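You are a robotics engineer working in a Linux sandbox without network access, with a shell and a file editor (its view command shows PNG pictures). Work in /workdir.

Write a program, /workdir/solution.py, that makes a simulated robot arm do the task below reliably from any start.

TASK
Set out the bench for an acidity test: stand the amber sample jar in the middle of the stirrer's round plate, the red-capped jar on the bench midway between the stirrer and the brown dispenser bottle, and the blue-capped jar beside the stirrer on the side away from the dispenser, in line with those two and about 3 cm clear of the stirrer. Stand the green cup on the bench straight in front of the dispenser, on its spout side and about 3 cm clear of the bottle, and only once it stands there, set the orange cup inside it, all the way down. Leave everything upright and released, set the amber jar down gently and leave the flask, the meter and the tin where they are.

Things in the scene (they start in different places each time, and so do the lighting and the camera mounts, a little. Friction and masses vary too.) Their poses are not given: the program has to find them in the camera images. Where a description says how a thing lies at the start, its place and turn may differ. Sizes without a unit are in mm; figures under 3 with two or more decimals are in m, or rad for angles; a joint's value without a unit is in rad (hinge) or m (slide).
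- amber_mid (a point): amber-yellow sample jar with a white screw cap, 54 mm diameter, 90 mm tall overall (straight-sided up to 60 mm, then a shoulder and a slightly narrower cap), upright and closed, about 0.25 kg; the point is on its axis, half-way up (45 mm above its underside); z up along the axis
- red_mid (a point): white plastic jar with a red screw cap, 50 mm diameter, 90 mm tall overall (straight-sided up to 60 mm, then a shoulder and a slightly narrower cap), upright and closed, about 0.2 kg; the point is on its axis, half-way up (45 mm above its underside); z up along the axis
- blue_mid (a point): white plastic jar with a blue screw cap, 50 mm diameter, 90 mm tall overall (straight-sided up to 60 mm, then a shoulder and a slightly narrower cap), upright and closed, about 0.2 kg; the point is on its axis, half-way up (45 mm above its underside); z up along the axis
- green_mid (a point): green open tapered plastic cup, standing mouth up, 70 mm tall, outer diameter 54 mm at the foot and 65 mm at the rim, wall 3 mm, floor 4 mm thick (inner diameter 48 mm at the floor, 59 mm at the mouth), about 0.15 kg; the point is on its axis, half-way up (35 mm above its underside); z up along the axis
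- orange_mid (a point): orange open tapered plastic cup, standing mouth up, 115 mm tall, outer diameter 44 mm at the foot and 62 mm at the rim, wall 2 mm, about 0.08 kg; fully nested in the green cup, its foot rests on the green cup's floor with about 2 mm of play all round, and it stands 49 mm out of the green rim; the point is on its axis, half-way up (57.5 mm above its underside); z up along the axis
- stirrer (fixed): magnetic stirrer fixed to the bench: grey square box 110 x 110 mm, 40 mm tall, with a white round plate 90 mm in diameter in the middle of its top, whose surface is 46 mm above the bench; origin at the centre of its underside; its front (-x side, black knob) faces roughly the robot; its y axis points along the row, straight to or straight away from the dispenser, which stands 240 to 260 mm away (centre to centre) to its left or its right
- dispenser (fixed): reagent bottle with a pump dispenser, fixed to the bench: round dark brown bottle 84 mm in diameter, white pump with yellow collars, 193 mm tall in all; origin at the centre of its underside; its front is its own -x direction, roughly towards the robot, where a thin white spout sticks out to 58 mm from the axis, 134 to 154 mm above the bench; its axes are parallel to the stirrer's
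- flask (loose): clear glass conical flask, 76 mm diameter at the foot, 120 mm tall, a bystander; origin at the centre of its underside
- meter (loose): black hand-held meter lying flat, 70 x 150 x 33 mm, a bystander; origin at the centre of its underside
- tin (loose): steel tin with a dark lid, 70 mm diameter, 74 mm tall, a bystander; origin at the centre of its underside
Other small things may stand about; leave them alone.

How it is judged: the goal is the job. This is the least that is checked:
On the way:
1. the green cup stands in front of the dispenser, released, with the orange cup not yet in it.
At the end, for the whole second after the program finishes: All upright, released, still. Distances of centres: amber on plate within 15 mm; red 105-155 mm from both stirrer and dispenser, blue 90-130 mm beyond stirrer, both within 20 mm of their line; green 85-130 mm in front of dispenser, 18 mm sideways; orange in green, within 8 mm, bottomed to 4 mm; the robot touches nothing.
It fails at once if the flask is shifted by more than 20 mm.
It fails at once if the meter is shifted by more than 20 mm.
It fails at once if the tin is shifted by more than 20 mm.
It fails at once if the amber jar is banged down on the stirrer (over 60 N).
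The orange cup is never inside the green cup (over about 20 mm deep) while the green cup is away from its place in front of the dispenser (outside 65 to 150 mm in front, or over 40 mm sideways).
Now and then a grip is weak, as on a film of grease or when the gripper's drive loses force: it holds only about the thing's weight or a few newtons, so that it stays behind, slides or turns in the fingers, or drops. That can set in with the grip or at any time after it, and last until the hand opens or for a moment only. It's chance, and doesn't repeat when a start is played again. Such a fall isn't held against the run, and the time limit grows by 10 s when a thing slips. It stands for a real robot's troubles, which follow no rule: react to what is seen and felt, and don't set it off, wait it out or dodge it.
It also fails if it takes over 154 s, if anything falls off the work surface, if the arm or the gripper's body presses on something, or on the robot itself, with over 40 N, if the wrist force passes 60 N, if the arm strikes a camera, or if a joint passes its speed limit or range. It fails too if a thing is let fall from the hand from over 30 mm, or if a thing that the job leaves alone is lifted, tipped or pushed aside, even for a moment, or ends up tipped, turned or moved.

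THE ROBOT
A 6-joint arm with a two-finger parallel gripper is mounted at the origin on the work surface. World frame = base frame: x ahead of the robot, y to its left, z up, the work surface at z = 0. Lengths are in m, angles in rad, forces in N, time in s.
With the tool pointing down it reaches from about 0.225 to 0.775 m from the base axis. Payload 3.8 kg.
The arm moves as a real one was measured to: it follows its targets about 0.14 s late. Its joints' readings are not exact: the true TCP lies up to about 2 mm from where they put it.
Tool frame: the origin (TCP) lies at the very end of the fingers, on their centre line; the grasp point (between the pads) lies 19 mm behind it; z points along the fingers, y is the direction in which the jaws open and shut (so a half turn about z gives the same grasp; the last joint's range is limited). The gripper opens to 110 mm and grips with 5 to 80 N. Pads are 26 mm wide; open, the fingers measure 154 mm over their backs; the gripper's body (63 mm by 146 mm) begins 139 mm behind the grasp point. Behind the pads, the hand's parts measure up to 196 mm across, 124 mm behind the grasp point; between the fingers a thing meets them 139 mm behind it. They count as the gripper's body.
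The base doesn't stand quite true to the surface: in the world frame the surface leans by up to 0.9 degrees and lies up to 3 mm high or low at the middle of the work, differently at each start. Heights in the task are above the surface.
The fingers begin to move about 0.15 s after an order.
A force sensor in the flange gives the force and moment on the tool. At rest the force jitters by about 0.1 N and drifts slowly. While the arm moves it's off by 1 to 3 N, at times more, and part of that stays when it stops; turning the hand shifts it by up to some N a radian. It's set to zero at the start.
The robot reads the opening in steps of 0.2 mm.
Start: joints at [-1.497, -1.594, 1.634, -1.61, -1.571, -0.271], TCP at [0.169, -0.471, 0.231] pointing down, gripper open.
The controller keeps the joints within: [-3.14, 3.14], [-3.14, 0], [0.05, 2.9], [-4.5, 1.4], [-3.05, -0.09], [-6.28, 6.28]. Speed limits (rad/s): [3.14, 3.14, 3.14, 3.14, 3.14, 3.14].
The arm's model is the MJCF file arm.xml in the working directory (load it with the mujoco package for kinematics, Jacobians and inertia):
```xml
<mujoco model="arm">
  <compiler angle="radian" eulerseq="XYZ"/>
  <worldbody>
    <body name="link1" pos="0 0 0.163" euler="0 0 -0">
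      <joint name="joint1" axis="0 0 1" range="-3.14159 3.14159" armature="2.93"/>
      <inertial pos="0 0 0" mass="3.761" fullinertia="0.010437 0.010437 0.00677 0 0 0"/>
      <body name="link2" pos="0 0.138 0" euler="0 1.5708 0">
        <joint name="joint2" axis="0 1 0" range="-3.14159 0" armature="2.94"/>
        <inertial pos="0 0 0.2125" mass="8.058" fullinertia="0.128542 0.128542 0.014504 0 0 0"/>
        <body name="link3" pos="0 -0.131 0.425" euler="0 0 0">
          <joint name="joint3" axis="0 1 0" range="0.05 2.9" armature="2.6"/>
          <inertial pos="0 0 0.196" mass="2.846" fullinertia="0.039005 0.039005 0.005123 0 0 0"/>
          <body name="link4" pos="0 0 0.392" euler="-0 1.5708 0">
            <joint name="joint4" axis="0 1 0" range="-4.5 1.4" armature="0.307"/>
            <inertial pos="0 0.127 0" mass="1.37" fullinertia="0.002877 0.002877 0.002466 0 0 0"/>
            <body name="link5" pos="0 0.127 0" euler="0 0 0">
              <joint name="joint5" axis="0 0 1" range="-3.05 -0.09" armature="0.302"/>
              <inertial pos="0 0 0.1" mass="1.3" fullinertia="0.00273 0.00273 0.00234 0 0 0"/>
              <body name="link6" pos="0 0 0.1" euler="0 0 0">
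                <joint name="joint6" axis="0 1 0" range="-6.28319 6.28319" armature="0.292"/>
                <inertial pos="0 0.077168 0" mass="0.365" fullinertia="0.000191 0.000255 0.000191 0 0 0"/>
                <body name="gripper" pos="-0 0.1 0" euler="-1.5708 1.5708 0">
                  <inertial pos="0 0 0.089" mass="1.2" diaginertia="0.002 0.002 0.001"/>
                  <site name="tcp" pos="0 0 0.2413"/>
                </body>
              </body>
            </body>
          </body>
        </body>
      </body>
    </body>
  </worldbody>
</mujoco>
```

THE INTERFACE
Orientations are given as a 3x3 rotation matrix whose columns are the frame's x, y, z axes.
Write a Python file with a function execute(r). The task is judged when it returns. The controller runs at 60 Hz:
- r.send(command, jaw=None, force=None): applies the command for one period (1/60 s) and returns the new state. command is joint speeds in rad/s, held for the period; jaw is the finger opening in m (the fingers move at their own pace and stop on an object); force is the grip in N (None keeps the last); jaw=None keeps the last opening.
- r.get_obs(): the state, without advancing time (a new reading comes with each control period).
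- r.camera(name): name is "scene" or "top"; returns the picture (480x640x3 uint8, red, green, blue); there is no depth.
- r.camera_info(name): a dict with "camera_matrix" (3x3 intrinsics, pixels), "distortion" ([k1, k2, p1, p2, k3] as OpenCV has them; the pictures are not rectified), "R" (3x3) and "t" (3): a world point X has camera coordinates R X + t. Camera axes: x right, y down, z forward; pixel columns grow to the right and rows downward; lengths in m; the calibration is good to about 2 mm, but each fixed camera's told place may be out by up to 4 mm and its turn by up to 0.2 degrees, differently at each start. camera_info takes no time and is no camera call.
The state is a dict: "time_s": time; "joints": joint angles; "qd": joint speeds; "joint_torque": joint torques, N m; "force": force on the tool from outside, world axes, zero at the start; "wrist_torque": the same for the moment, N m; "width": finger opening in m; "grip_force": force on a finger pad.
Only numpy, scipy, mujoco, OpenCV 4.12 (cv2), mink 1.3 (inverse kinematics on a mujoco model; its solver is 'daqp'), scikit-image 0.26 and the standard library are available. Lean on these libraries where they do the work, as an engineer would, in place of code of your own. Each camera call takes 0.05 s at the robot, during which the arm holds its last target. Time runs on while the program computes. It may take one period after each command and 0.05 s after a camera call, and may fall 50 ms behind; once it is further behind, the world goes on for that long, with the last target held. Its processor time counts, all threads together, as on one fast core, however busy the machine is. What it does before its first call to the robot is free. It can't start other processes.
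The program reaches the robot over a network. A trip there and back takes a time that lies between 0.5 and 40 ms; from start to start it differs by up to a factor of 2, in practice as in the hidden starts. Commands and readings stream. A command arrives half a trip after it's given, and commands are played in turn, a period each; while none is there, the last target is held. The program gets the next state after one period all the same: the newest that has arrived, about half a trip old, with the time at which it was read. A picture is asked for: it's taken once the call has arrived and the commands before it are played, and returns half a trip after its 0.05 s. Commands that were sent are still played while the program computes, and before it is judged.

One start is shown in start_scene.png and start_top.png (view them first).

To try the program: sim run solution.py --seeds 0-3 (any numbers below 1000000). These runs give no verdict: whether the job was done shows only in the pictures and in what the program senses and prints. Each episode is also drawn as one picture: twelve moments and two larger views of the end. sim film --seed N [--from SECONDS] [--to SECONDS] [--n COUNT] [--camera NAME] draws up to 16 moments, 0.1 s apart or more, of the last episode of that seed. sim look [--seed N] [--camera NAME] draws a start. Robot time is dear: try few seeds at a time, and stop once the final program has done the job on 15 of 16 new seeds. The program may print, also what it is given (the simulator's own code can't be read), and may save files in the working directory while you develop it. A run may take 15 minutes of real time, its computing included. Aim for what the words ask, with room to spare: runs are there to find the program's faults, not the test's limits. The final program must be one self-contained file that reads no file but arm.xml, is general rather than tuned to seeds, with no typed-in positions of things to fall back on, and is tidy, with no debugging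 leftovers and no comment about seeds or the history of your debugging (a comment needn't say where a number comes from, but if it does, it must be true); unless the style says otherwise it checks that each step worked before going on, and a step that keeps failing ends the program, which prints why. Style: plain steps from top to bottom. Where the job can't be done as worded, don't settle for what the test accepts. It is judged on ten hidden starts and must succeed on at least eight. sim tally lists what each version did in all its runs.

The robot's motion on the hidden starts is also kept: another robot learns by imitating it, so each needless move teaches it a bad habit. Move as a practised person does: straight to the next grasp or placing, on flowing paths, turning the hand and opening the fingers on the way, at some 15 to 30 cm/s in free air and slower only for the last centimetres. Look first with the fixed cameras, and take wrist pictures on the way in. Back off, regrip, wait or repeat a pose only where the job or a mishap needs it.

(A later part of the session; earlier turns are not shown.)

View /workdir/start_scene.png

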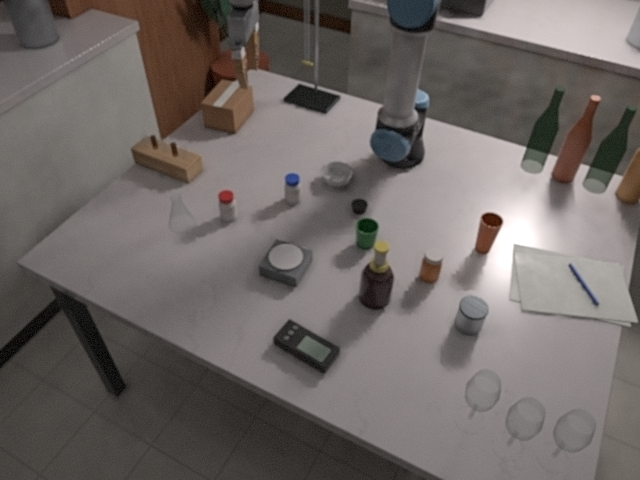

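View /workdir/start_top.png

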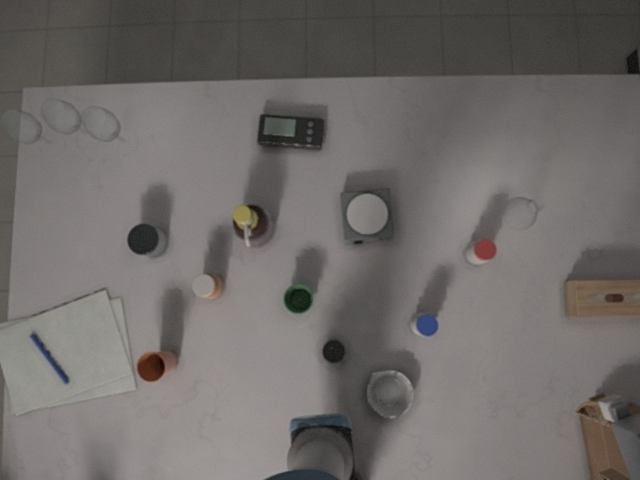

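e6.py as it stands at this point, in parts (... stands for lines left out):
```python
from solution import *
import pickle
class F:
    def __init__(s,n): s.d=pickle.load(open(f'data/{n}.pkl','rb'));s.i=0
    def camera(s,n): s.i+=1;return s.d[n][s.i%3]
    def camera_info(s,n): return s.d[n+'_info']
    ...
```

```bash
cd /workdir; cat > p_vision.py <<'E'
"""Sets out the bench for an acidity test: three jars in a row, two nested cups before the dispenser.

execute(), at the end, lists the steps. Lengths are in m unless a comment says otherwise.
"""
from collections import Counter, deque
from dataclasses import dataclass
from itertools import permutations, product

import cv2
import mink
import mujoco
import numpy as np
from scipy.interpolate import BPoly
from scipy.optimize import least_squares
from scipy.spatial.transform import Rotation, Slerp

cv2.setNumThreads(1)

UP = np.array([0.0, 0.0, 1.0])
LEVEL = np.array([1.0, 1.0, 0.0])
DT = 1 / 60

MOVABLE = ("red", "blue", "orange", "green", "amber")
PLATE, CUP_FLOOR = 0.046, 0.004        # heights above the bench
GAP = 0.030                            # "about 3 cm clear"
TOLERANCE = 0.010                      # a thing further than this from its place is moved again
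TRIES = 5                              # per thing

SPEED, ACCELERATION, TURN_RATE = 0.28, 0.8, 1.4
NEAR_SPEED, FEEL_SPEED, TOUCH_SPEED = 0.13, 0.030, 0.018
GRIP_FORCE, TOUCH_FORCE, BUMP_FORCE = 18.0, 4.0, 9.0
MARGIN = 0.022                         # room kept from other things in free air
CLUTTER_HEIGHT = 0.04                  # assumed for low things that are only seen from above


class Failure(Exception):
    """The job cannot go on; the message says why."""


class Mishap(Exception):
    """A step went wrong. The hand is empty, and a fresh look is needed."""


# -------------------------------------------------------------------- geometry

def unit(v):
    return v / np.maximum(np.linalg.norm(v, axis=-1, keepdims=True), 1e-9)


def flat_distance(a, b):
    return np.linalg.norm(a[..., :2] - b[..., :2], axis=-1)


def circle(axis, n):
    """n unit vectors evenly spread round the axis."""
    u = unit(np.cross(axis, [0.6, 0.48, 0.64]))
    angles = np.linspace(0, 2 * np.pi, n, endpoint=False)[:, None]
    return np.cos(angles) * u + np.sin(angles) * np.cross(axis, u)


def level_grid(step, n):
    return np.mgrid[-n:n + 1, -n:n + 1, 0:1].reshape(3, -1).T * step


def yawed(R, angles):
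    return Rotation.from_rotvec(np.outer(angles, UP)).as_matrix() @ R


def angle_between(Rs, R):
    return Rotation.from_matrix(Rs @ R.T).magnitude()


@dataclass
class Pose:
    """A tool pose, or a stack of them."""
    p: np.ndarray
    R: np.ndarray

    def __getitem__(self, i):
        return Pose(self.p[i], self.R[i])

    def local(self, points):
        return (points - self.p) @ self.R

    def place(self, points):
        return points @ np.swapaxes(self.R, -1, -2) + self.p[..., None, :]

    def raised(self, dz):
        return Pose(self.p + dz * UP, self.R)


# ------------------------------------------------------------------ the things

@dataclass(eq=False)
class Stand:
    """A place where a thing has stood upright."""
    xy: np.ndarray
    lift: float                # of the foot above the bench
    mark: float                # height above the foot of the point that the pixels show
    pixels: dict               # by camera


@dataclass(eq=False)
class Thing:
    """A body of revolution, and where it is believed to be."""
    name: str
    profile: list              # (height, radius) in mm, from the foot up
    rings: tuple               # the profile points that show as circles, clearest first
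    hue: tuple = None          # (hue, spread) in degrees ...
    band: tuple = None         # ... of the part between these heights in mm
    tips: float = None         # height of the finger tips above its foot when gripped
    wall: float = 0.0          # thickness of a cup's wall
    glass: bool = False
    foot: np.ndarray = None    # centre of the underside
    stand: Stand = None        # None while it lies on its side

    def __post_init__(self):
        self.z, self.r = np.array(self.profile).T / 1000
        self.height, self.radius = self.z[-1], self.r.max()
        self.axis = UP
        self.faint = 0.004 if self.glass else 0.012    # edge contrast that counts half

    def radius_at(self, z):
        return np.interp(z, self.z, self.r, left=0, right=0)

    def surface(self, grow=0.0, n=8):
        """Points round it, where it is now."""
        ring = circle(self.axis, n)
        return self.foot + np.vstack([z * self.axis + (r + grow) * ring for z, r in zip(self.z, self.r)])

    def lying_axis(self, heading):
        """Its axis when it lies on its side: a tapered cup's slopes up to the mouth."""
        slope = (self.r[1] - self.r[0]) / self.z[1]
        return unit(np.array([np.cos(heading), np.sin(heading), slope]))


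def make_things():
    """Sizes that the task doesn't give (caps, shoulders, necks) and the hues come from pictures."""
    jar = [(0, 25), (60, 25), (76, 19.5), (77, 21.5), (90, 21.5)]
    amber = [(0, 27), (60, 27), (76, 21.5), (77, 23.5), (90, 23.5)]
    bottle = [(0, 42), (80, 42), (105, 36), (125, 23), (144, 23), (145, 13.5), (187, 13.5),
              (188, 18.5), (193, 18.5)]
    things = [
        Thing("dispenser", bottle, (8, 7, 0), (50, 14), (188, 193)),
        Thing("stirrer", [(45, 45), (46, 45)], (1,)),      # its round plate
        Thing("red", jar, (4, 3, 0), (357, 8), (77, 90), tips=0.030),
        Thing("blue", jar, (4, 3, 0), (226, 14), (77, 90), tips=0.030),
        Thing("orange", [(0, 22), (115, 31)], (1, 0), (15, 7), (0, 115), tips=0.074, wall=0.002),
        Thing("green", [(0, 27), (70, 32.5)], (1, 0), (130, 22), (0, 70), tips=0.026, wall=0.003),
        Thing("amber", amber, (4, 3, 0), (23, 8), (0, 60), tips=0.030),
        Thing("tin", [(0, 35), (74, 35)], (1, 0)),
        Thing("flask", [(0, 38), (11, 38), (92, 14.5), (120, 14.5)], (0, 3), glass=True),
    ]
    return {t.name: t for t in things}


# ---------------------------------------------------------------------- seeing

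def edge_field(image, sigma):
    """Colour structure tensor (xx, xy, yy) of a float picture."""
    image = cv2.GaussianBlur(image, (0, 0), sigma)
    gx = cv2.Sobel(image, cv2.CV_32F, 1, 0, scale=1 / 8)
    gy = cv2.Sobel(image, cv2.CV_32F, 0, 1, scale=1 / 8)
    mean = np.full((1, 3), 1 / 3, np.float32)
    return cv2.merge([cv2.transform(p, mean) for p in (gx * gx, gx * gy, gy * gy)])


def sample(image, pixels):
    """Bilinear samples at an (n, m, 2) array of pixels."""
    return cv2.remap(image, pixels.astype(np.float32), None, cv2.INTER_LINEAR)


def hue_match(image, hue):
    h, s, _ = cv2.split(cv2.cvtColor(image, cv2.COLOR_RGB2HSV))
    off = ((h - hue[0] + 180) % 360 - 180) / hue[1]
    return np.exp(-0.5 * off ** 2) * np.clip((s - 0.06) / 0.15, 0, 1)


@dataclass
class Fit:
    """A thing's outline laid on one camera's picture."""
    foot: np.ndarray
    axis: np.ndarray
    share: float               # of the outline that lies on edges
    colour: float              # how well the colours inside it suit the thing, from 0 to 1

    @property
    def clear(self):
        return self.share > 0.45 and self.colour > 0.35


def score(fits):
    if not fits:
        return 0.0
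    return np.mean([f.share for f in fits]) * np.sqrt(np.mean([f.colour for f in fits]))


class Camera:
    """A fixed camera and its latest picture, rectified and white-balanced on the bench."""
    GRID = 0.003                               # a plan view's cell ...
    CORNER = np.array([0.05, -0.66])           # ... and its extent, which is about the arm's reach
    CELLS = (440, 270)

    def __init__(self, name, info):
        self.name = name
        self.K, self.R, self.t = (np.array(info[k], float) for k in ("camera_matrix", "R", "t"))
        self.maps = cv2.initUndistortRectifyMap(self.K, np.array(info["distortion"], float), None,
                                                self.K, (640, 480), cv2.CV_32FC1)
        self.white = self.image = self.edges = None

    @property
    def eye(self):
        return -self.R.T @ self.t

    def project(self, points):
        p = points @ (self.K @ self.R).T + self.K @ self.t
        return p[..., :2] / p[..., 2:]

    def develop(self, picture):
        image = cv2.remap(picture.astype(np.float32), *self.maps, cv2.INTER_LINEAR,
                          borderMode=cv2.BORDER_REPLICATE)
        if self.white is None:
            self.white = np.median(image[140:380:4, 160:500:4].reshape(-1, 3), axis=0)
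        self.image = cv2.transform(image, np.diag(1 / self.white))
        self.edges = edge_field(self.image, 0.7)

    def plan(self, image, z):
        """The image laid on the level plane at height z: rows along x, columns along y."""
        plane = np.array([[0, self.GRID, self.CORNER[0]], [self.GRID, 0, self.CORNER[1]], [0, 0, z]])
        warp = self.K @ (self.R @ plane + np.outer(self.t, UP))
        return cv2.warpPerspective(image, warp, self.CELLS, borderMode=cv2.BORDER_REPLICATE,
                                   flags=cv2.INTER_LINEAR | cv2.WARP_INVERSE_MAP)

    def peaks(self, plan, least):
        """The places (x, y) of a plan view's peaks, highest first."""
        cells = np.argwhere((plan > least) & (plan == cv2.dilate(plan, np.ones((11, 11)))))
        return self.CORNER + self.GRID * cells[np.argsort(-plan[tuple(cells.T)])]

    def visible(self, thing, foot, axis, points):
        """Which points are not hidden by the thing itself."""
        rays = points + np.geomspace(0.004, 0.16, 16)[:, None, None] * unit(self.eye - points) - foot
        z = rays @ axis
        r = np.linalg.norm(rays - z[..., None] * axis, axis=-1)
        return ~(r < thing.radius_at(z) - 0.0004).any(axis=0)

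    def outline(self, thing, foot, axis):
        """Points on the thing's visible circles and sides, with their tangents."""
        sight = self.eye - foot
        points, tangents = [], []
        for k, i in enumerate(thing.rings):
            out, radius = circle(axis, 20 if k else 40), thing.r[i]
            if thing.wall and i and sight @ axis > 0:
                # On the near side of a cup's mouth it is the inner edge that shows.
                radius -= thing.wall * np.clip(0.5 + 3 * out @ unit(sight), 0, 1)[:, None]
            points.append(foot + thing.z[i] * axis + radius * out)
            tangents.append(np.cross(axis, out))
        flat = sight - (sight @ axis) * axis
        for z0, z1, r0, r1 in zip(thing.z, thing.z[1:], thing.r, thing.r[1:]):
            slope = (r1 - r0) / (z1 - z0)
            cos = (r0 + slope * (sight @ axis - z0)) / max(np.linalg.norm(flat), 1e-6)
            if abs(cos) > 0.8 or z1 - z0 < 0.012:
                continue
            n = int((z1 - z0) * np.linalg.norm(flat) / np.linalg.norm(sight) / 0.004)
            z = np.linspace(z0, z1, n + 2)[1:-1, None]
            for side in (-1, 1):
                out = cos * unit(flat) + side * np.sqrt(1 - cos ** 2) * np.cross(axis, unit(flat))
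                points.append(foot + z * axis + (r0 + slope * (z - z0)) * out)
                tangents.append(np.tile(axis + slope * out, (n, 1)))
        points, tangents = np.vstack(points), np.vstack(tangents)
        keep = self.visible(thing, foot, axis, points)
        return points[keep], tangents[keep]

    def colour(self, thing, foot, axis):
        def seen(points):
            return sample(self.image, self.project(points)[None])

        ring = circle(axis, 16)
        if thing.glass:        # the bench shows through it
            inside, outside = (seen(foot + k * thing.radius * ring).mean(axis=-1) for k in (0.7, 1.3))
            return np.mean(np.abs(inside - 0.95 * np.median(outside)) < 0.12 * np.median(outside))
        if thing.hue is None:
            return 1.0
        low, high = np.array(thing.band) / 1000
        side = [foot + z * axis + thing.radius_at(z) * ring for z in np.linspace(low, high, 6)[1:-1]]
        lid = [foot + thing.height * axis + k * thing.r[-1] * ring for k in (0.3, 0.5, 0.7)]
        white_lid = high < thing.height - 0.001
        points = np.vstack(side if white_lid else side + lid)
        points = points[self.visible(thing, foot, axis, points)]
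        if not len(points):
            return 0.0
        share = hue_match(seen(points), thing.hue).mean()
        if white_lid and (self.eye - foot) @ axis > 0:
            share *= 1 - hue_match(seen(np.vstack(lid)), thing.hue).mean()
        return share

    def fit(self, thing, foot, axis, span):
        """Slide the thing's outline over the bench, by up to span, to where it fits best."""
        points, tangents = self.outline(thing, foot, axis)
        tx, ty = unit(self.project(points + 0.001 * tangents) - self.project(points)).T
        shift = np.zeros(3)
        for coarse, grid in ((True, level_grid(0.002, round(span / 0.002))), (False, level_grid(0.0004, 4))):
            shifts = shift + grid
            xx, xy, yy = np.moveaxis(sample(self.edges, self.project(points + shifts[:, None])), -1, 0)
            normal = np.maximum(xx * ty ** 2 - 2 * xy * tx * ty + yy * tx ** 2, 0)
            share = ((2 * normal - xx - yy) / (xx + yy + thing.faint ** 2)).mean(axis=1)
            strength = np.sqrt(normal).mean(axis=1)
            best = np.argmax(strength * np.maximum(share, 0) ** 2 if coarse else strength)
            shift = shifts[best]
        return Fit(foot + shift, axis, share[best], self.colour(thing, foot + shift, axis))


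def find_standing(cameras, thing, level, allowed):
    """Both cameras' fits of the thing standing upright, with its foot at height level(xy)."""
    top, scene = cameras
    z, radius = thing.z[thing.rings[0]], thing.r[thing.rings[0]] / top.GRID
    plan = top.plan(top.image, level(Survey.MIDDLE) + z)
    xx, xy, yy = cv2.split(edge_field(plan, 0.5))
    total = xx + yy + thing.faint ** 2
    n = int(radius) + 3
    row, col = np.mgrid[-n:n + 1, -n:n + 1]
    ring, angle = np.exp(-0.5 * ((np.hypot(row, col) - radius) / 0.6) ** 2), np.arctan2(row, col)
    circles = (cv2.filter2D((xx - yy) / total, -1, ring * np.cos(2 * angle) / ring.sum())
               + cv2.filter2D(2 * xy / total, -1, ring * np.sin(2 * angle) / ring.sum()))
    if thing.hue:
        circles += 0.4 * np.minimum(cv2.blur(hue_match(plan, thing.hue), (2 * n, 2 * n)), 0.6)
    best = ()
    for place in [p for p in top.peaks(circles, 0.25) if allowed(p)][:10]:
        foot = np.append(place, level(place))
        if max(c.colour(thing, foot, UP) for c in cameras) > 0.15:
            by_top = top.fit(thing, foot, UP, 0.004)
            best = max(best, (by_top, scene.fit(thing, by_top.foot, UP, 0.018)), key=score)
        if score(best) > (0.5 if thing.hue else 0.75):
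            break
    return best


def find_lying(cameras, thing, level, allowed):
    """Both cameras' fits of the thing lying on its side, searched round the patches of its colour."""
    top, scene = cameras
    middle = np.mean(thing.band) / 1000

    def fits_at(place, heading, span):
        axis = thing.lying_axis(heading)
        foot = np.append(place, level(place) + thing.r[0]) - middle * axis * LEVEL
        by_top = top.fit(thing, foot, axis, span)
        return by_top, scene.fit(thing, by_top.foot, axis, 0.004)

    patches = hue_match(top.plan(top.image, level(Survey.MIDDLE) + thing.radius), thing.hue)
    best = ()
    for place in [p for p in top.peaks(cv2.GaussianBlur(patches, (0, 0), 5), 0.12) if allowed(p)][:4]:
        heading = max(np.radians(np.arange(0, 360, 12)), key=lambda h: score(fits_at(place, h, 0.014)))
        best = max([best] + [fits_at(place, heading + h, 0.014) for h in np.radians(np.arange(-8, 9, 2))],
                   key=score)
        if score(best) > 0.5:
            break
    return best


def find_clutter(top, known, bench_z):
    """Plan view of the distance to sharp edges outside the known things (given as point clouds)."""
    grey = cv2.GaussianBlur(top.image.mean(axis=2), (0, 0), 1.0)
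    edges = (top.edges[..., 0] + top.edges[..., 2] > (0.09 * grey) ** 2).astype(np.uint8)
    for cloud in known:
        cv2.fillConvexPoly(edges, cv2.convexHull(top.project(cloud).round().astype(np.int32)), 0)
    _, labels, stats, _ = cv2.connectedComponentsWithStats(edges)
    edges[stats[labels, cv2.CC_STAT_AREA] < 70] = 0        # specks along the edges of shadows
    free = top.plan(edges * 255, bench_z + CLUTTER_HEIGHT / 2) < 100
    return cv2.distanceTransform(free.astype(np.uint8), cv2.DIST_L2, 5) * top.GRID


class Survey:
    """Reconciles the two cameras, the bench's plane and the arm by least squares.

    Things seen by both cameras tie the cameras together; things the arm has carried tie them to the arm.
    """
    MIDDLE = np.array([0.5, 0.0])
    LIMITS = np.array(2 * ([0.0045] * 3 + [0.0035] * 3) + [0.0035, 0.014, 0.014])

    def __init__(self, cameras):
        self.cameras = cameras
        self.told = [(c.R, c.eye) for c in cameras]
        self.errors = np.zeros(15)     # shift and turn of each camera; height and slopes of the bench
        self.stands = []
        self.carries = []              # (from stand, grasp pose, to stand, release pose)

    def bench(self, xy):
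        return self.errors[12] + (xy[..., :2] - self.MIDDLE) @ self.errors[13:]

    def foot(self, xy, lift=0.0):
        return np.append(xy[:2], self.bench(xy) + lift)

    def enter(self, thing, xy, lift=0.0):
        thing.stand = Stand(xy[:2].copy(), lift, thing.height * (0.25 if thing.glass else 0.8), {})
        thing.foot, thing.axis = self.foot(xy, lift), UP
        self.stands.append(thing.stand)

    @staticmethod
    def sight(thing, camera, fit):
        thing.stand.pixels[camera] = camera.project(fit.foot + thing.stand.mark * UP)

    def adopt(self, unknowns):
        self.errors = unknowns[:15]
        for camera, (R, eye), e in zip(self.cameras, self.told, unknowns[:12].reshape(2, 6)):
            camera.R = cv2.Rodrigues(e[3:])[0] @ R
            camera.t = -camera.R @ (eye + e[:3])
        return unknowns[15:].reshape(-1, 2)

    def solve(self):
        guess = np.array([s.xy for s in self.stands])
        lift, mark = np.array([(s.lift, s.mark) for s in self.stands]).T
        seen = [[i for i, s in enumerate(self.stands) if c in s.pixels] for c in self.cameras]
        pixels = [np.array([s.pixels[c] for s in self.stands if c in s.pixels]) for c in self.cameras]
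        index = {s: i for i, s in enumerate(self.stands)}

        def residuals(unknowns):
            xy = self.adopt(unknowns)
            feet = np.column_stack([xy, self.bench(xy) + lift])
            marks = feet + np.outer(mark + lift, [*-self.errors[13:], 0]) + np.outer(mark, UP)
            out = [self.errors / self.LIMITS, (xy - guess).ravel() / 0.1]
            out += [(c.project(marks[i]) - p).ravel() / 0.6 for c, i, p in zip(self.cameras, seen, pixels)]
            for start, grasp, end, release in self.carries:
                before, after = grasp.local(feet[index[start]]), release.local(feet[index[end]])
                out.append((after - before * [1, 0, 1]) / 0.0025)      # the jaws centre it along y
            return np.concatenate(out)

        rough = least_squares(residuals, np.append(self.errors, guess), max_nfev=2)
        robust = least_squares(residuals, rough.x, loss="soft_l1", max_nfev=4)
        for stand, xy in zip(self.stands, self.adopt(robust.x)):
            stand.xy = xy
E
cat > p_motion.py <<'E'


# -------------------------------------------------------------------- planning

def hand_cloud(opening):
    """Points on the edges of the fingers, their carriages and the gripper's body, in the tool frame."""
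    inner = opening / 2
    slices = [(z, 0.014, (inner, inner + 0.022)) for z in (0, 0.025, 0.05, 0.08, 0.11)]
    slices += [(0.135, 0.02, (inner + 0.02, inner + 0.043))]
    slices += [(z, 0.032, (0.012, 0.042, 0.073)) for z in (0.157, 0.195, 0.23)]
    slices += [(0.29, 0.04, (0.04,))]
    return np.array([(i * x, j * y, -z) for z, x, ys in slices for y in ys
                     for i, j in product((-1, 1), repeat=2)])


def wrist(poses):
    """Points under the wrist's joints for a stack of poses, and which poses the arm can take.

    The offsets are those of arm.xml.
    """
    tool = poses.R[..., 2]
    last = poses.p - 0.3413 * tool
    radius = np.linalg.norm(last[:, :2], axis=1)
    swing = np.arctan2(last[:, 1], last[:, 0]) - np.arcsin(0.134 / np.maximum(radius, 0.134))
    hinge = np.column_stack([-np.sin(swing), np.cos(swing), 0 * swing])
    middle = last - 0.1 * unit(np.cross(tool, hinge))
    forearm = middle - 0.127 * hinge
    stretch = np.linalg.norm(forearm - 0.163 * UP, axis=1)
    possible = ((radius > 0.24) & (stretch > 0.22) & (stretch < 0.80) & (forearm[:, 2] > 0.16)
                & (np.abs(np.sum(tool * hinge, axis=1)) < 0.93))
    under = 0.055 * (circle(UP, 4) - UP)
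    return np.concatenate([joint[:, None] + under for joint in (last, middle, forearm)], axis=1), possible


class Obstacles:
    """Upright cylinders (x, y, radius, top) and the clutter map."""

    def __init__(self, cylinders, clutter, bench):
        self.cylinders, self.clutter, self.bench = np.array(cylinders, np.float32), clutter, bench

    def room(self, points):
        """Least clearance of each cloud in an (n, m, 3) array."""
        x, y, z = np.moveaxis(points.astype(np.float32), -1, 0)
        cx, cy, radius, top = self.cylinders.T[..., None, None]
        room = np.maximum(np.sqrt((x - cx) ** 2 + (y - cy) ** 2) - radius, z - top).min(axis=0)
        cells = (points[..., 1::-1] - Camera.CORNER[::-1]) / Camera.GRID
        beside = sample(self.clutter, np.clip(cells, 0, np.array(Camera.CELLS) - 1))
        return np.minimum(room, np.maximum(beside, z - self.bench(points) - CLUTTER_HEIGHT)).min(axis=-1)

    def room_at(self, poses, cloud):
        """Clearance of a cloud in the tool frame and of the wrist; -1 where the arm cannot go."""
        joints, possible = wrist(poses)
        return np.where(possible, self.room(np.concatenate([poses.place(cloud), joints], axis=1)), -1.0)


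def straight(start, end):
    n = int(np.linalg.norm(end - start.p) / 0.001) + 2
    return Pose(np.linspace(start.p, end, n), np.tile(start.R, (n, 1, 1)))


def plan_path(start, rise, goal, fall, cloud, obstacles):
    """Straight up by rise, along the shortest clear one of a family of arcs, and straight down by fall."""
    a, b = start.p + rise * UP, goal.p + fall * UP
    side = np.cross(UP, unit((b - a) * LEVEL))
    lifts = (0.035, 0.06, 0.09, 0.13, 0.18, 0.24)
    bows = [bow for bow in (0, -0.06, 0.06, -0.12, 0.12, -0.2, 0.2) if abs(bow) <= 0.6 * flat_distance(a, b)]
    controls = []
    for up, down, bow in product(lifts if rise else (0,) + lifts, lifts if fall else (0,) + lifts, bows):
        c, d = a + up * UP, b + down * UP
        controls.append([a, c, c + (d - c) / 4 + bow * side, d + (c - d) / 4 + bow * side, d, b])
    controls = np.swapaxes(controls, 0, 1)[:, None]
    turn = Rotation.from_matrix(goal.R @ start.R.T).as_rotvec()

    def turned(u):
        return Rotation.from_rotvec(np.outer(3 * u ** 2 - 2 * u ** 3, turn)).as_matrix() @ start.R

    u = np.linspace(0, 1, 41)
    arcs, R = np.swapaxes(BPoly(controls, [0, 1])(u), 0, 1), turned(u)
    cost = np.linalg.norm(np.diff(arcs, axis=1), axis=-1).sum(axis=1) + 0.5 * arcs[..., 2].max(axis=1)
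    lowest = (R[:, 2] @ cloud.T).min(axis=1)

    def room_along(arc):
        room = obstacles.room_at(Pose(arc, R), cloud)
        return np.minimum(room, arc[:, 2] + lowest - obstacles.bench(arc))

    # Near its ends a path cannot have more room than the ends themselves have.
    at_a, at_b = np.maximum(room_along(arcs[0])[[0, -1]] - 0.002, -0.01)
    spare, best = -np.inf, None
    for i in np.argsort(cost):
        need = np.minimum(at_a + 0.1 * flat_distance(arcs[i], a), at_b + 0.1 * flat_distance(arcs[i], b))
        least = (room_along(arcs[i]) - np.minimum(need, MARGIN)).min()
        if least > spare:
            spare, best = least, i
        if spare >= 0:
            break
    if spare < -0.008:
        raise Failure("no clear path for the hand")
    u = np.linspace(0, 1, 201)
    parts = [straight(start, a), Pose(BPoly(controls[:, :, best], [0, 1])(u), turned(u)),
             straight(Pose(b, goal.R), goal.p)]
    return Pose(np.vstack([q.p for q in parts]), np.vstack([q.R for q in parts]))


def schedule(path, *endings):
    """The path's poses at the control rate. Each ending (length, speed) slows its last stretch."""
    path = path[np.append(True, np.linalg.norm(np.diff(path.p, axis=0), axis=1) > 1e-7)]
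    if len(path.p) < 3:
        return path
    ds = np.linalg.norm(np.diff(path.p, axis=0), axis=1)
    s = np.append(0, np.cumsum(ds))
    turns = Rotation.from_matrix(path.R)
    twist = np.append((turns[1:] * turns[:-1].inv()).magnitude() / ds, 0)
    bend = np.linalg.norm(np.gradient(unit(np.gradient(path.p, s, axis=0)), s, axis=0), axis=1)
    v = np.minimum(TURN_RATE / (twist + 1e-6), np.sqrt(1.5 * ACCELERATION / (bend + 1e-6)))
    for length, speed in ((np.inf, SPEED), *endings):
        v = np.where(s > s[-1] - length, np.minimum(v, speed), v)
    v[[0, -1]] = 0
    gain = 2 * ACCELERATION * s
    speeding_up = np.minimum.accumulate(v ** 2 - gain) + gain
    slowing_down = np.minimum.accumulate((v ** 2 + gain)[::-1])[::-1] - gain
    v = np.sqrt(np.maximum(np.minimum(speeding_up, slowing_down), 0))
    t = np.append(0, np.cumsum(2 * ds / (v[1:] + v[:-1] + 1e-6)))
    ticks = np.interp(np.arange(-4, t[-1] / DT + 7) * DT, t, s)
    ticks = np.clip(np.convolve(ticks, np.ones(6) / 6, "valid"), 0, s[-1])
    return Pose(np.column_stack([np.interp(ticks, s, x) for x in path.p.T]), Slerp(s, turns)(ticks).as_matrix())


# --------------------------------------------------------------------- the arm

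class Arm:
    """Streams tool poses as joint speeds, and feels what the hand meets."""

    def __init__(self, robot, model):
        self.aim, self.actual = mink.Configuration(model), mink.Configuration(model)
        self.task = mink.FrameTask("tcp", "site", position_cost=1.0, orientation_cost=0.3)
        self.limits = [mink.ConfigurationLimit(model, min_distance_from_limits=0.03),
                       mink.VelocityLimit(model, {f"joint{i}": 2.2 for i in range(1, 7)})]
        self.robot, self.state = robot, robot.get_obs()
        self.aim.update(np.array(self.state["joints"]))
        self.forces = deque([self.state["force"]] * 24, maxlen=24)
        self.jaw = self.state["width"]
        self.held_width = None         # the opening at which a thing was gripped

    @staticmethod
    def tool(configuration):
        frame = configuration.get_transform_frame_to_world("tcp", "site")
        return Pose(frame.translation().copy(), frame.rotation().as_matrix())

    @property
    def target(self):
        return self.tool(self.aim)

    @property
    def pose(self):
        self.actual.update(np.array(self.state["joints"]))
        return self.tool(self.actual)

    @property
    def width(self):
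        return self.state["width"]

    def send(self, speeds):
        self.aim.integrate_inplace(speeds, DT)
        self.state = self.robot.send(speeds, jaw=self.jaw, force=GRIP_FORCE)
        self.forces.append(self.state["force"])

    def step(self, pose):
        self.task.set_target(mink.SE3.from_rotation_and_translation(mink.SO3.from_matrix(pose.R), pose.p))
        self.send(mink.solve_ik(self.aim, [self.task], DT, "daqp", damping=1e-6, limits=self.limits))

    def wait(self, limit, done=lambda: False):
        for _ in range(round(limit / DT)):
            self.send(np.zeros(6))
            if done():
                return True
        return False

    def settle(self):
        self.wait(0.4, lambda: np.abs(self.state["joints"] - self.aim.q).max() < 0.002)

    def follow(self, poses, feel_from=None, jaw_at=(None, None)):
        """Run through the poses, or stop early and tell why: "slip", "touch" or "bump".

        A touch is felt for from the pose numbered feel_from; jaw_at is (pose number, opening).
        """
        for i in range(len(poses.p)):
            if i == jaw_at[0]:
                self.jaw = jaw_at[1]
            self.step(poses[i])
            push = self.forces[-1] - np.median(np.array(self.forces)[:-4], axis=0)
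            if self.held_width and abs(self.width - self.held_width) > 0.004:
                return "slip"
            if feel_from is not None and i >= feel_from and push[2] > TOUCH_FORCE:
                return "touch"
            if np.linalg.norm(push) > BUMP_FORCE:
                return "bump"
        return None

    def ease_off(self):
        """Bring the target back to where the lagging arm is, so that it stops pressing on."""
        here, target = self.pose, self.target
        for p in np.linspace(target.p, here.p, 5 + int(np.linalg.norm(here.p - target.p) / 0.005))[1:]:
            self.step(Pose(p, target.R))

    def rise(self, dz):
        self.wait(0.4)
        return self.follow(schedule(straight(self.target, self.target.p + dz * UP)))

    def wait_for_grip(self):
        """Until the closing fingers have come to rest."""
        widths = deque(maxlen=4)

        def at_rest():
            widths.append(self.width)
            return len(widths) == 4 and np.ptp(widths) < 0.0003 and self.state["grip_force"] > 0.5
        self.wait(1.2, at_rest)

    def let_go(self, opening):
        width, self.held_width, self.jaw = self.width, None, opening
        self.ease_off()
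        if not self.wait(2.0, lambda: self.width > min(width + 0.008, opening - 0.003)):
            raise Failure("the fingers do not open")
E
cat > p_task.py <<'E'


# --------------------------------------------------------------------- the job

class Job:
    """What is known of the bench, and the steps of setting it out."""

    def __init__(self, robot):
        self.things = make_things()
        self.robot, self.arm = robot, Arm(robot, mujoco.MjModel.from_xml_path("arm.xml"))
        self.cameras = [Camera(name, robot.camera_info(name)) for name in ("top", "scene")]
        self.survey = Survey(self.cameras)
        self.lookout = self.arm.target     # from here the arm hides nothing from the cameras
        self.clutter = None
        self.rise = 0.0                    # how far the empty hand must rise before it may go sideways
        self.unchecked = []                # set down, but not seen there yet
        self.tries = Counter()

    # Looking

    def take_pictures(self, count=1):
        for camera in self.cameras:
            camera.develop(np.mean([self.robot.camera(camera.name) for _ in range(count)], axis=0))

    def adjust(self):
        self.survey.solve()
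        for thing in self.things.values():
            if thing.stand:
                thing.foot = self.survey.foot(thing.stand.xy, thing.stand.lift)

    def locate(self, thing, least=0.25):
        """Search the pictures for the thing: upright, or after a fall on the plate or on its side."""
        stirrer, dispenser, bench = self.things["stirrer"], self.things["dispenser"], self.survey.bench
        others = [t for t in self.things.values() if t is not thing and t.foot is not None]

        def on_bench(xy):
            if thing is stirrer:
                return abs(flat_distance(xy, dispenser.foot) - 0.25) < 0.025
            return 0.2 < np.hypot(*xy) < 0.85 and all(
                flat_distance(xy, t.foot + t.height / 2 * t.axis) > t.radius + 0.01 for t in others)

        def on_plate(xy):
            return flat_distance(xy, stirrer.foot) < 0.055

        searches = [(find_standing, 0.0, on_bench)]
        if thing.name in MOVABLE and self.tries:
            searches += [(find_standing, PLATE, on_plate), (find_lying, 0.0, on_bench),
                         (find_lying, PLATE, on_plate)]
        fits, lift = (), 0.0
        for find, height, allowed in searches:
            found = find(self.cameras, thing, lambda xy: bench(xy) + height, allowed)
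            if score(found) > score(fits):
                fits, lift = found, height
            if score(fits) > 0.5:
                break
        if score(fits) < least:
            return False
        if fits[0].axis[2] < 0.5:
            thing.foot, thing.axis, thing.stand = fits[0].foot, fits[0].axis, None
            return True
        self.survey.enter(thing, fits[0].foot, lift)
        for camera, fit in zip(self.cameras, fits):
            if fit.share > 0.45 or fit is fits[0]:
                self.survey.sight(thing, camera, fit)
        return True

    def find_everything(self):
        for count in (2, 4, 8):
            self.take_pictures(count)
            for thing in self.things.values():
                if thing.foot is None and not self.locate(thing) and not thing.glass:
                    break
            missing = [t.name for t in self.things.values() if t.foot is None]
            if not missing:
                break
        if missing == ["flask"]:
            print("The flask is too faint to be seen; going on without knowing its place.")
            del self.things["flask"]
        elif missing:
            raise Failure(f"cannot find {missing[0]} in the pictures")
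        self.adjust()
        grow = {"stirrer": 0.040, "dispenser": 0.024}      # to take in the box and the spout
        self.clutter = find_clutter(self.cameras[0], [t.surface(grow.get(t.name, 0.006), 16)
                                                      for t in self.things.values()], self.survey.errors[12])

    def look_again(self):
        """Take the arm out of the view and find the loose things anew, once they are at rest."""
        arm, green, orange = self.arm, self.things["green"], self.things["orange"]
        rise = max(self.rise, 0.16 - arm.target.p[2])
        if np.linalg.norm(arm.target.p - self.lookout.p) > 0.01:
            path = plan_path(arm.target, rise, self.lookout, 0.0, hand_cloud(arm.jaw), self.obstacles())
            if arm.follow(schedule(path)):
                raise Failure("the hand met something while backing away")
        arm.settle()
        self.rise, self.unchecked = 0.0, []
        green_was, before = green.foot, None
        for _ in range(8):
            self.take_pictures(2)
            for name in MOVABLE:
                self.things[name].foot = self.things[name].stand = None
            missing = [name for name in MOVABLE if not self.locate(self.things[name], least=0.3)]
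            if "green" in missing and orange.stand and flat_distance(orange.foot, green_was) < 0.025:
                self.survey.enter(green, green_was)        # hidden, for the orange cup stands in it
                self.survey.enter(orange, green_was, CUP_FLOOR)
                missing.remove("green")
            if not missing:
                now = np.array([self.things[name].foot for name in MOVABLE])
                if (all(self.things[name].stand for name in MOVABLE)
                        or before is not None and np.abs(now - before).max() < 0.002):
                    self.adjust()
                    return
                before = now
            arm.wait(0.4)
        raise Failure(f"cannot find {missing[0]} any more" if missing else "a fallen thing keeps rolling")

    def check_placed(self):
        """From where the arm is: whether what was set down is seen standing there."""
        if not self.unchecked:
            return True
        self.take_pictures()
        for thing in self.unchecked:
            nested = thing.stand.lift == CUP_FLOOR         # it may lean within its play
            fits = {c: c.fit(thing, thing.foot, UP, 0.010 if nested else 0.008) for c in self.cameras}
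            if not any(fit.clear for fit in fits.values()):
                return False
            for camera, fit in fits.items():
                if fit.clear and not nested:
                    self.survey.sight(thing, camera, fit)
        self.unchecked = []
        self.adjust()
        return True

    # Deciding

    def row(self):
        """Unit vectors from the stirrer to the dispenser, and out of their fronts."""
        along = unit((self.things["dispenser"].foot - self.things["stirrer"].foot) * LEVEL)
        front = np.cross(UP, along)
        return along, -np.sign(front[0]) * front

    def goal(self, name):
        """Where the thing's foot belongs."""
        stirrer, dispenser, green, blue = (self.things[n] for n in ("stirrer", "dispenser", "green", "blue"))
        along, front = self.row()
        return self.survey.foot(*{
            "amber": (stirrer.foot, PLATE),
            "red": ((stirrer.foot + dispenser.foot) / 2, 0.0),
            "blue": (stirrer.foot - (0.055 + GAP + blue.radius) * along, 0.0),
            "green": (dispenser.foot + (dispenser.radius + GAP + green.radius) * front, 0.0),
            "orange": (green.foot, CUP_FLOOR),
        }[name])

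    def still_to_do(self):
        todo = [n for n in MOVABLE if not self.things[n].stand
                or np.linalg.norm(self.things[n].foot - self.goal(n)) > TOLERANCE]
        return todo + ["orange"] * ("green" in todo and "orange" not in todo)

    def gap_at(self, name, other):
        """The room that the other thing leaves round the place of the named one."""
        place = self.goal("green" if name == "orange" else name)
        return flat_distance(place, other.foot) - self.things[name].radius - other.radius

    def next_thing(self):
        """Fallen things first; then the first of the order with least travel and nothing in the way."""
        todo = [self.things[n] for n in self.still_to_do()]
        if not todo:
            return None
        if fallen := [t for t in todo if not t.stand]:
            return fallen[0]
        goals = {t: self.goal("green" if t.name == "orange" else t.name) for t in todo}
        gaps = {(t, other): self.gap_at(t.name, other) for t, other in permutations(todo, 2)}
        start = self.arm.target.p

        def cost(order):
            names = [t.name for t in order]
            if "green" in names and names.index("orange") < names.index("green"):
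                return np.inf
            ends = [start] + [goals[t] for t in order]
            tight = [gaps[t, other] for i, t in enumerate(order) for other in order[i + 1:]]
            return (sum(flat_distance(end, t.foot) for end, t in zip(ends, order))
                    + sum(100 * (gap < 0.012) + 10 * max(0.05 - gap, 0) for gap in tight))
        return min(permutations(todo), key=cost)[0]

    def in_the_way(self, thing):
        """Another of the job's things that must be moved aside before this one can go to its place."""
        for other in (self.things[n] for n in self.still_to_do() if n != thing.name):
            if self.gap_at(thing.name, other) < 0.012 or flat_distance(thing.foot, other.foot) < 0.02:
                return other
        return None

    def obstacles(self, *without):
        along, front = self.row()
        cylinders = []
        for t in self.things.values():
            if t in without:
                continue
            if t.name == "stirrer":
                parts = [(0, 0.058, PLATE)]
                parts += [(0.037 * (i * along + j * front), 0.024, 0.04) for i, j in product((-1, 1), repeat=2)]
            elif t.name == "dispenser":
                parts = [(0, t.radius, 0.12), (0, 0.024, t.height),
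                         (0.025 * front, 0.015, 0.156), (0.047 * front, 0.013, 0.156)]
            elif t.stand:
                parts = [(0, t.radius, t.height)]
            else:
                parts = [(z * t.axis, t.radius, t.radius + z * t.axis[2])
                         for z in np.linspace(0.015, t.height - 0.015, 4)]
            cylinders += [(*(t.foot + shift)[:2], radius, t.foot[2] + top) for shift, radius, top in parts]
        return Obstacles(cylinders, self.clutter, self.survey.bench)

    def free_spots(self, thing, near, room, avoid=()):
        """Places on the bench with room round the thing, nearest first, away from the given points."""
        spots = np.array([self.survey.foot(p) for p in near + level_grid(0.025, 9)])
        keep = self.obstacles(thing).room(spots[:, None]) > thing.radius + room
        keep &= (spots[:, 0] > 0.27) & (np.linalg.norm(spots[:, :2], axis=1) < 0.70)
        for point in avoid:
            keep &= flat_distance(spots, point) > 0.11
        return sorted(spots[keep], key=lambda spot: flat_distance(spot, near))

    def best_pose(self, poses, cloud, obstacles, R, extra=0.0):
        """Of a stack of poses, the roomy one that turns the hand least from R; and its room."""
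        room = obstacles.room_at(poses, cloud)
        cost = (0.2 * angle_between(poses.R, R) + 0.03 * angle_between(poses.R, self.lookout.R) ** 2
                + 100 * np.maximum(0.028 - room, 0) + extra)
        return poses[np.argmin(cost)], room[np.argmin(cost)]

    def choose_grasp(self, thing):
        """The grasp pose and the opening to come in with.

        A fallen thing is taken at a slant from its top end, so that it can be stood up at the other slant.
        """
        R, extra = self.arm.target.R, 0.0
        if thing.stand:
            Rs = yawed(np.diag([1.0, -1, -1]), np.arctan2(R[1, 0], R[0, 0]) + np.radians(np.arange(-100, 101, 10)))
            poses = Pose(np.tile(thing.foot + thing.tips * UP, (len(Rs), 1)), Rs)
        else:
            slants, signs = np.array(list(product(np.radians(np.arange(15, 66, 5)), (-1, 1)))).T
            z = -np.outer(np.cos(slants), UP) - np.outer(np.sin(slants), unit(thing.axis * LEVEL))
            y = np.outer(signs, unit(np.cross(UP, thing.axis)))
            middle = thing.foot + max(0.042, 0.6 * thing.height * bool(thing.wall)) * thing.axis
            poses, extra = Pose(middle + 0.013 * z, np.stack([np.cross(y, z), y, z], axis=2)), abs(slants - np.pi / 4)
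        beside = [t for t in self.things.values() if t is thing or flat_distance(t.foot, thing.foot) < 0.01]
        for opening in 2 * thing.radius + np.array([0.030, 0.016]):
            grasp, room = self.best_pose(poses, hand_cloud(opening), self.obstacles(*beside), R, extra)
            if room > 0.006:
                break
        if room < 0.0:
            raise Failure(f"no room to grip {thing.name}")
        return grasp, opening

    def choose_release(self, thing, grasp, opening, spots):
        """The pose that stands the gripped thing on the first of the spots where the hand has room."""
        upright = Rotation.align_vectors([UP], [thing.axis])[0].as_matrix() @ grasp.R
        Rs = yawed(upright, np.radians(np.arange(-100, 101, 10) if thing.stand else np.arange(-120, 121, 10)))
        without = [thing] + [self.things["green"]] * (thing.name == "orange" and len(spots) == 1)
        obstacles, hand = self.obstacles(*without), hand_cloud(opening)
        for spot in spots:
            release, room = self.best_pose(Pose(spot - Rs @ grasp.local(thing.foot), Rs), hand, obstacles, grasp.R)
            if room > (0.0 if len(spots) == 1 else 0.015):
                return release, spot
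        raise Failure(f"no room to set {thing.name} down")

    # Acting

    def reach(self, thing, grasp, opening):
        """Go to the grasp pose, setting the fingers on the way."""
        arm = self.arm
        fall = thing.surface()[:, 2].max() - grasp.p[2] - (0.01 if thing.stand else -0.01)
        path = plan_path(arm.target, self.rise, grasp, fall, hand_cloud(opening), self.obstacles())
        poses = schedule(path, (0.03, NEAR_SPEED))
        clear = np.argmax(np.linalg.norm(poses.p - poses.p[0], axis=1) > self.rise + 0.01)
        event = arm.follow(poses, jaw_at=(clear, opening))
        self.rise = max(fall, 0.03)
        if event:
            arm.ease_off()
            arm.rise(0.02)
            raise Mishap(f"the hand met something on its way to {thing.name}")

    def grip(self, thing, opening):
        """Close the fingers, and meanwhile look whether the last thing stands where it was put."""
        arm = self.arm
        arm.jaw = 0.0
        arm.settle()
        if not self.check_placed():
            arm.let_go(opening)
            self.tries[thing.name] -= 1
            raise Mishap(f"{self.unchecked[0].name} is not seen where it was put")
        arm.wait_for_grip()
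        if not 2 * thing.r[0] - 0.006 < arm.width < 2 * thing.radius + 0.003:
            width = arm.width
            arm.let_go(opening)
            raise Mishap(f"the fingers closed to {1000 * width:.0f} mm on {thing.name}")
        arm.held_width = arm.width

    def load_cloud(self, thing, grasp, sag):
        """Hand and gripped thing in the tool frame, allowing for the thing to slide down by sag."""
        body = np.vstack([thing.surface(), thing.foot - sag * thing.axis + thing.r[0] * circle(thing.axis, 8)])
        return np.vstack([hand_cloud(self.arm.width), grasp.local(body)])

    def feel_down(self, floor):
        """Lower the hand slowly until the thing stands, or the finger tips reach the floor's height."""
        arm = self.arm
        arm.wait(0.4)
        drop = max(arm.target.p[2] - floor - 0.003, 0.0)
        arm.held_width = None
        arm.follow(schedule(straight(arm.target, arm.target.p - drop * UP), (np.inf, FEEL_SPEED)), feel_from=0)

    def set_aside(self, thing, grasp, opening):
        """Stand a badly held thing on the nearest free piece of bench."""
        arm = self.arm
        here = arm.target
        foot = here.place(grasp.local(thing.foot)[None])[0]
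        for spot in self.free_spots(thing, foot, 0.008):
            above = Pose(here.p + (spot - foot) * LEVEL, here.R)
            above.p[2] = spot[2] + thing.height + 0.01
            low = Pose(np.array([above.p - (thing.height - 0.02) * UP]), above.R[None])
            if self.obstacles(thing).room_at(low, hand_cloud(opening))[0] > 0.003:
                break
        else:
            raise Failure(f"no free place for {thing.name}")
        arm.held_width = arm.width
        if flat_distance(spot, foot) > 0.001:
            cloud = self.load_cloud(thing, grasp, 0.05)
            arm.follow(schedule(plan_path(here, 0.03, above, 0.01, cloud, self.obstacles(thing))))
        elif here.p[2] > above.p[2] + 0.01:
            arm.follow(schedule(straight(here, above.p)))
        arm.wait(0.1)
        if arm.width > 0.02:
            self.feel_down(spot[2] + 0.015)
        arm.let_go(opening)

    def carry(self, thing, grasp, opening, release, spot):
        """Take the gripped thing to the release pose, set it down by feel and let go."""
        arm, green = self.arm, self.things["green"]
        lift = spot[2] - self.survey.bench(spot)
        nesting = thing.name == "orange" and flat_distance(spot, green.foot) < 0.01
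        nested = thing.stand and thing.stand.lift == CUP_FLOOR
        rise, fall = green.height + 0.015 if nested else 0.035, green.height + 0.02 if nesting else 0.03
        floor = green.foot[2] + green.height - 0.008 if nesting else spot[2]
        beyond = release.p[2] - floor - 0.003 if thing.stand else 0.012
        path = plan_path(arm.target, rise, release.raised(-beyond), fall + beyond,
                         self.load_cloud(thing, grasp, 0.010), self.obstacles(thing))
        poses = schedule(path, (beyond + fall + 0.01, NEAR_SPEED), (beyond + 0.006, TOUCH_SPEED))
        slow = np.flatnonzero(np.linalg.norm(poses.p - release.p, axis=1) < 0.006)[0]
        gripped = arm.pose
        event = arm.follow(poses, feel_from=slow)
        self.rise = thing.height

        if event in ("slip", "bump"):
            here = arm.pose
            arm.ease_off()
            arm.wait(0.25)
            if arm.width < 0.02:
                arm.held_width, self.rise = None, 0.03
                raise Mishap(f"{thing.name} slipped out of the fingers")
            if flat_distance(here.p, release.p) > 0.004 or here.p[2] - release.p[2] > 0.048:
                self.set_aside(thing, grasp, opening)
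                raise Mishap(f"{thing.name} was set aside after a {event}")
            print(f"A {event} just above the place for {thing.name}; lowering it by feel.")
            self.feel_down(floor)

        landed = arm.pose
        arm.let_go(opening)
        start, early = thing.stand, landed.p[2] - release.p[2]
        self.survey.enter(thing, landed.place(grasp.local(thing.foot)[None])[0],
                          CUP_FLOOR if nesting else PLATE * (lift > PLATE / 2))
        if start and event == "touch" and abs(early) < 0.008 and not nested:
            self.survey.carries.append((start, gripped, thing.stand, landed))
        self.unchecked.append(thing)
        self.rise = max(thing.foot[2] + thing.height - landed.p[2] - 0.005, 0.02)
        print(f"{arm.state['time_s']:5.1f} s: set {thing.name} down, {1000 * early:+.0f} mm from the expected height.")

    def put_in_place(self, thing):
        """One pick and place: the thing to its place, or first upright, or what is in its way aside."""
        self.tries[thing.name] += 1
        if self.tries[thing.name] > TRIES:
            raise Failure(f"{thing.name} is still not in its place after {TRIES} tries")
        blocker, fallen = self.in_the_way(thing), not thing.stand
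        spots = [] if blocker or fallen and thing.name == "orange" else [self.goal(thing.name)]
        if blocker and not fallen:
            thing = blocker
        if blocker or fallen:
            spots += self.free_spots(thing, thing.foot, 0.04, avoid=[self.goal(n) for n in MOVABLE])
        grasp, opening = self.choose_grasp(thing)
        self.reach(thing, grasp, opening)
        self.grip(thing, opening)
        if len(spots) == 1:
            spots = [self.goal(thing.name)]        # the look during the grip may have refined it
        release, spot = self.choose_release(thing, grasp, opening, spots)
        self.carry(thing, grasp, opening, release, spot)
        if fallen:
            self.look_again()

    def withdraw_and_check(self):
        """Lift the hand clear and look whether the last thing, too, stands in its place."""
        arm = self.arm
        if self.rise:
            arm.follow(schedule(straight(arm.target, arm.target.p + (self.rise + 0.06) * UP)))
            arm.settle()
            self.rise = 0.0
        if not self.check_placed():
            self.look_again()
        return not self.still_to_do()


def execute(r):
    job = Job(r)
    try:
        # 1. Find everything with the two fixed cameras.
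        job.find_everything()

        while True:
            # 2. Put the things in their places one by one, the green cup before the orange one.
            while thing := job.next_thing():
                try:
                    job.put_in_place(thing)
                except Mishap as what:
                    print(f"Looking again: {what}.")
                    job.look_again()

            # 3. Lift the hand clear and make sure that nothing is left to do.
            if job.withdraw_and_check():
                break
        print("Done: everything stands in its place.")
    except Failure as why:
        print(f"Stopped: {why}.")
E
sh build.sh; cat > e7.py <<'E'
from solution import *
import solution as S,pickle,sys,time
class F:
    def __init__(s,n): s.d=pickle.load(open(f'data/{n}.pkl','rb'));s.i=0
    def camera(s,n): s.i+=1;return s.d[n][s.i%3]
    def camera_info(s,n): return s.d[n+'_info']
    def get_obs(s): return dict(joints=np.array([-1.497, -1.594, 1.634, -1.61, -1.571, -0.271]),width=.11,force=np.zeros(3),time_s=0)
class Mock:
    "kinematic stand-in"
    def __init__(s,a): s.target=s.pose=a.target;s.jaw=s.width=.11;s.state=dict(time_s=0.);s.L=[]
    def follow(s,p,feel_from=None,jaw_at=None):
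        n=len(p.p)-1 if feel_from is None else feel_from+20
        s.target=s.pose=p[n];s.state['time_s']+=n/60;s.L.append((p.p[:,2].max(),np.degrees(angle_between(p.R[-1:],p.R[0])[0])));return 'touch' if feel_from else None
    def let_go(s,o):s.width=o
    def settle(s):pass
out=pickle.load(open('out.pkl','rb'))
S.print=lambda *a:None
if __name__=='__main__':
  for n in range(40):
    j=Job(F(n));t0=time.process_time();j.find_everything();t1=time.process_time()-t0
    err=max(flat_distance(t.foot,out[n][k][0]) for k,t in j.things.items())
    j.arm=Mock(j.arm);j.grip=lambda t,o:setattr(j.arm,'width',2*t.radius)
    rooms=[];bp=j.best_pose
    def b(*a):
        r=bp(*a);rooms.append(r[1]);return r
    j.best_pose=b;o=[];t0=time.process_time()
    try:
        while t:=j.next_thing(): o.append(t.name[0]);j.put_in_place(t)
    except Failure as e:print(e)
    L=np.array(j.arm.L)
    print(n,'%.2f %.2f err%.0f'%(t1,time.process_time()-t0,err*1e3),''.join(o),'T%.1f'%j.arm.state['time_s'],'room',round(min(rooms)*1e3),'z',(L[:,0]*100).round().astype(int),'turn',L[:,1].round().astype(int))
E
OMP_NUM_THREADS=1 python e7.py
```

```text
0 0.86 0.43 err4 rgoba T23.1 room 27 z [23 10 18  9 20 19 19 15 17 13] turn [ 0 10  0 50  0  0  0 60  0  0]
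1 0.74 0.27 err4 arbgo T21.8 room 28 z [23 13 18  9 17 12 16  9 17 19] turn [ 0  0  0 10 30 50  0 60  0  0]
2 0.77 0.50 err4 agbor T24.4 room 23 z [23 14 19 10 14 13 18 19 17 19] turn [ 0  0  0 80 70 30  0 60  0 50]
3 0.75 0.48 err3 rgboa T24.8 room 27 z [23 12 19  9 14 17 18 20 17 13] turn [30 30  0 50  0 60  0 60  0 10]
4 0.79 0.32 err3 grabo T22.8 room 21 z [23  9 15  9 15 12 19 10 22 18] turn [  0  40   0  50  40   0  40 100   0  70]
5 0.77 0.42 err4 grboa T23.6 room 28 z [23 16 14 17 17 12 18 19 17 15] turn [20 70  0 50  0 10  0 70  0 10]
6 0.74 0.45 err2 gabor T22.1 room 20 z [23  9 14 12 18 12 18 19 18 19] turn [ 0 30 10  0  0 40  0 60  0 40]
7 0.82 0.47 err2 bgaor T25.5 room 27 z [23  9 16  9 15 12 22 19 19 19] turn [ 40  60   0  60   0  10   0  10  20 100]
8 0.80 0.40 err3 bagor T23.1 room 28 z [23 15 16 12 19 16 20 18 15  9] turn [ 0 10  0  0  0 60  0  0  0 50]
9 0.79 0.40 err4 rbgoa T22.9 room 25 z [23 15 17 13 16  9 17 19 17 19] turn [ 0 10  0  0  0 60  0  0 30 40]
10 0.77 0.31 err3 grabo T22.8 room 28 z [23 20 15  9 15 13 18 10 22 18] turn [30 70  0 40  0  0 10 30  0 60]
11 0.77 0.32 err4 rbgao T24.2 room 12 z [23 10 15 12 16  9 16 14 20 19] turn [ 0 10 10 40  0 60  0 10  0 10]
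12 0.77 0.49 err4 argbo T23.0 room 27 z [23 13 17 10 22  9 14 18 18 19] turn [ 0  0  0  0  0 40  0 60  0 60]
13 0.78 0.51 err2 rgabo T24.1 room 25 z [23 13 20  9 24 20 18 13 18 19] turn [ 0 10  0 70 60  0 40 40  0 60]
14 0.82 0.53 err3 rgboa T24.6 room 26 z [23 10 22  9 15 13 20 19 14 13] turn [ 0  0 30 50  0 60  0 60  0 10]
15 0.79 0.42 err3 gbaor T22.3 room 27 z [23 15 12 17 17 13 22 20 17  9] turn [ 0 50 10 80  0  0  0 60  0 40]
16 0.88 0.40 err6 brgao T23.4 room 27 z [23 10 17 10 18  9 14 13 24 19] turn [10 30  0  0  0 60  0 10  0 10]
17 0.89 0.45 err7 gobar T23.1 room 16 z [23  9 19 18 15 13 19 17 18 11] turn [20 60  0  0  0 60 50  0  0 20]
18 0.80 0.36 err5 brgoa T22.3 room 26 z [23  9 17 13 16  9 16 22 17 17] turn [ 0 20  0 10 90  0  0  0  0 20]
19 0.80 0.51 err2 goabr T25.2 room 27 z [23 16 20 19 20 16 18 12 17 13] turn [ 0 80 10  0  0  0  0 60 70 90]
20 0.83 0.54 err3 gbora T24.0 room 27 z [23 15 14 13 18 20 17 21 17 13] turn [30 50  0 60  0 60  0 40  0  0]
21 0.79 0.36 err4 rabgo T22.8 room 28 z [23 17 17 13 18 10 16  9 20 19] turn [  0  10  40   0  50 100   0  60   0   0]
22 0.80 0.38 err4 abrgo T22.9 room 25 z [23 13 21 10 17 10 18  9 17 19] turn [ 0  0  0 10 20 50  0 40  0  0]
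23 0.83 0.48 err5 rgabo T22.7 room 23 z [23 15 16  9 20 23 18  9 18 19] turn [ 0 10  0 50 60  0 30 20  0 50]
24 0.80 0.54 err6 brgao T21.5 room 17 z [23  9 17 10 16 13 12 23 20 19] turn [ 0 10  0  0  0 40 30  0  0 50]
25 0.78 0.35 err4 abrgo T24.2 room 28 z [23 13 19  9 16 14 16  9 17 19] turn [ 0  0  0 20  0  0  0 60  0  0]
26 0.81 0.38 err7 gbaor T24.3 room 28 z [23  9 17 15 16 12 22 18 17  9] turn [ 0 50  0 60  0  0  0 60  0 50]
27 0.82 0.41 err4 agrbo T23.0 room 27 z [23 13 24 12 12 11 17 11 20 19] turn [10  0  0 30  0 50 40 40  0 60]
28 0.85 0.41 err2 abrgo T24.7 room 27 z [23 13 20 10 19 13 16  9 16 19] turn [ 0  0  0 20  0  0 30 30  0  0]
29 0.79 0.40 err7 rgabo T22.2 room 10 z [23 16 22 12 12 12 17  9 18 19] turn [  0  90   0  30  10   0   0 100   0  70]
30 0.79 0.46 err7 groba T23.5 room 10 z [23  9 12  9 22 19 18 16 16 12] turn [40 80  0 20  0 30  0 60  0  0]
31 0.95 0.64 err2 ragob T23.7 room 27 z [23 11 17 13 19  9 17 19 19 19] turn [40 40 30  0  0 50  0  0  0 60]
32 0.85 0.51 err4 rbgao T24.6 room 26 z [23 13 22 16 16  9 14 13 24 19] turn [ 0 20 10 10 20 40  0 10  0 10]
33 1.05 0.81 err2 gbora T25.8 room 19 z [23 19 15 13 22 20 20 19 17 13] turn [  0  70   0  90   0  70   0 100  30   0]
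34 0.87 0.48 err5 arbgo T23.0 room 28 z [23 19 18 18 17  9 15  9 14 20] turn [ 0  0  0  0 40 50  0 70  0  0]
35 0.95 0.56 err3 agbor T25.1 room 17 z [23 13 19  9 15 15 22 19 17 10] turn [20  0 40 20  0 80  0 50  0 40]
36 0.93 0.56 err4 bargo T23.3 room 28 z [23 15 15 13 19 12 16  9 20 19] turn [ 0 20  0  0  0  0  0 60  0  0]
37 0.95 0.62 err5 bgrao T22.3 room 27 z [23 10 16  9 14 23 15 13 21 18] turn [ 0 10 30 40  0 40 60 30  0 10]
38 0.96 0.68 err5 rbago T23.2 room 17 z [23 22 14 12 15 12 16  9 20 19] turn [10 10 70 70 80 40  0 10  0  0]
39 0.95 0.52 err4 rbgoa T22.7 room 27 z [23 12 17 12 16  9 17 19 16 13] turn [ 0 10  0 10  0 60  0  0  0 10]
```

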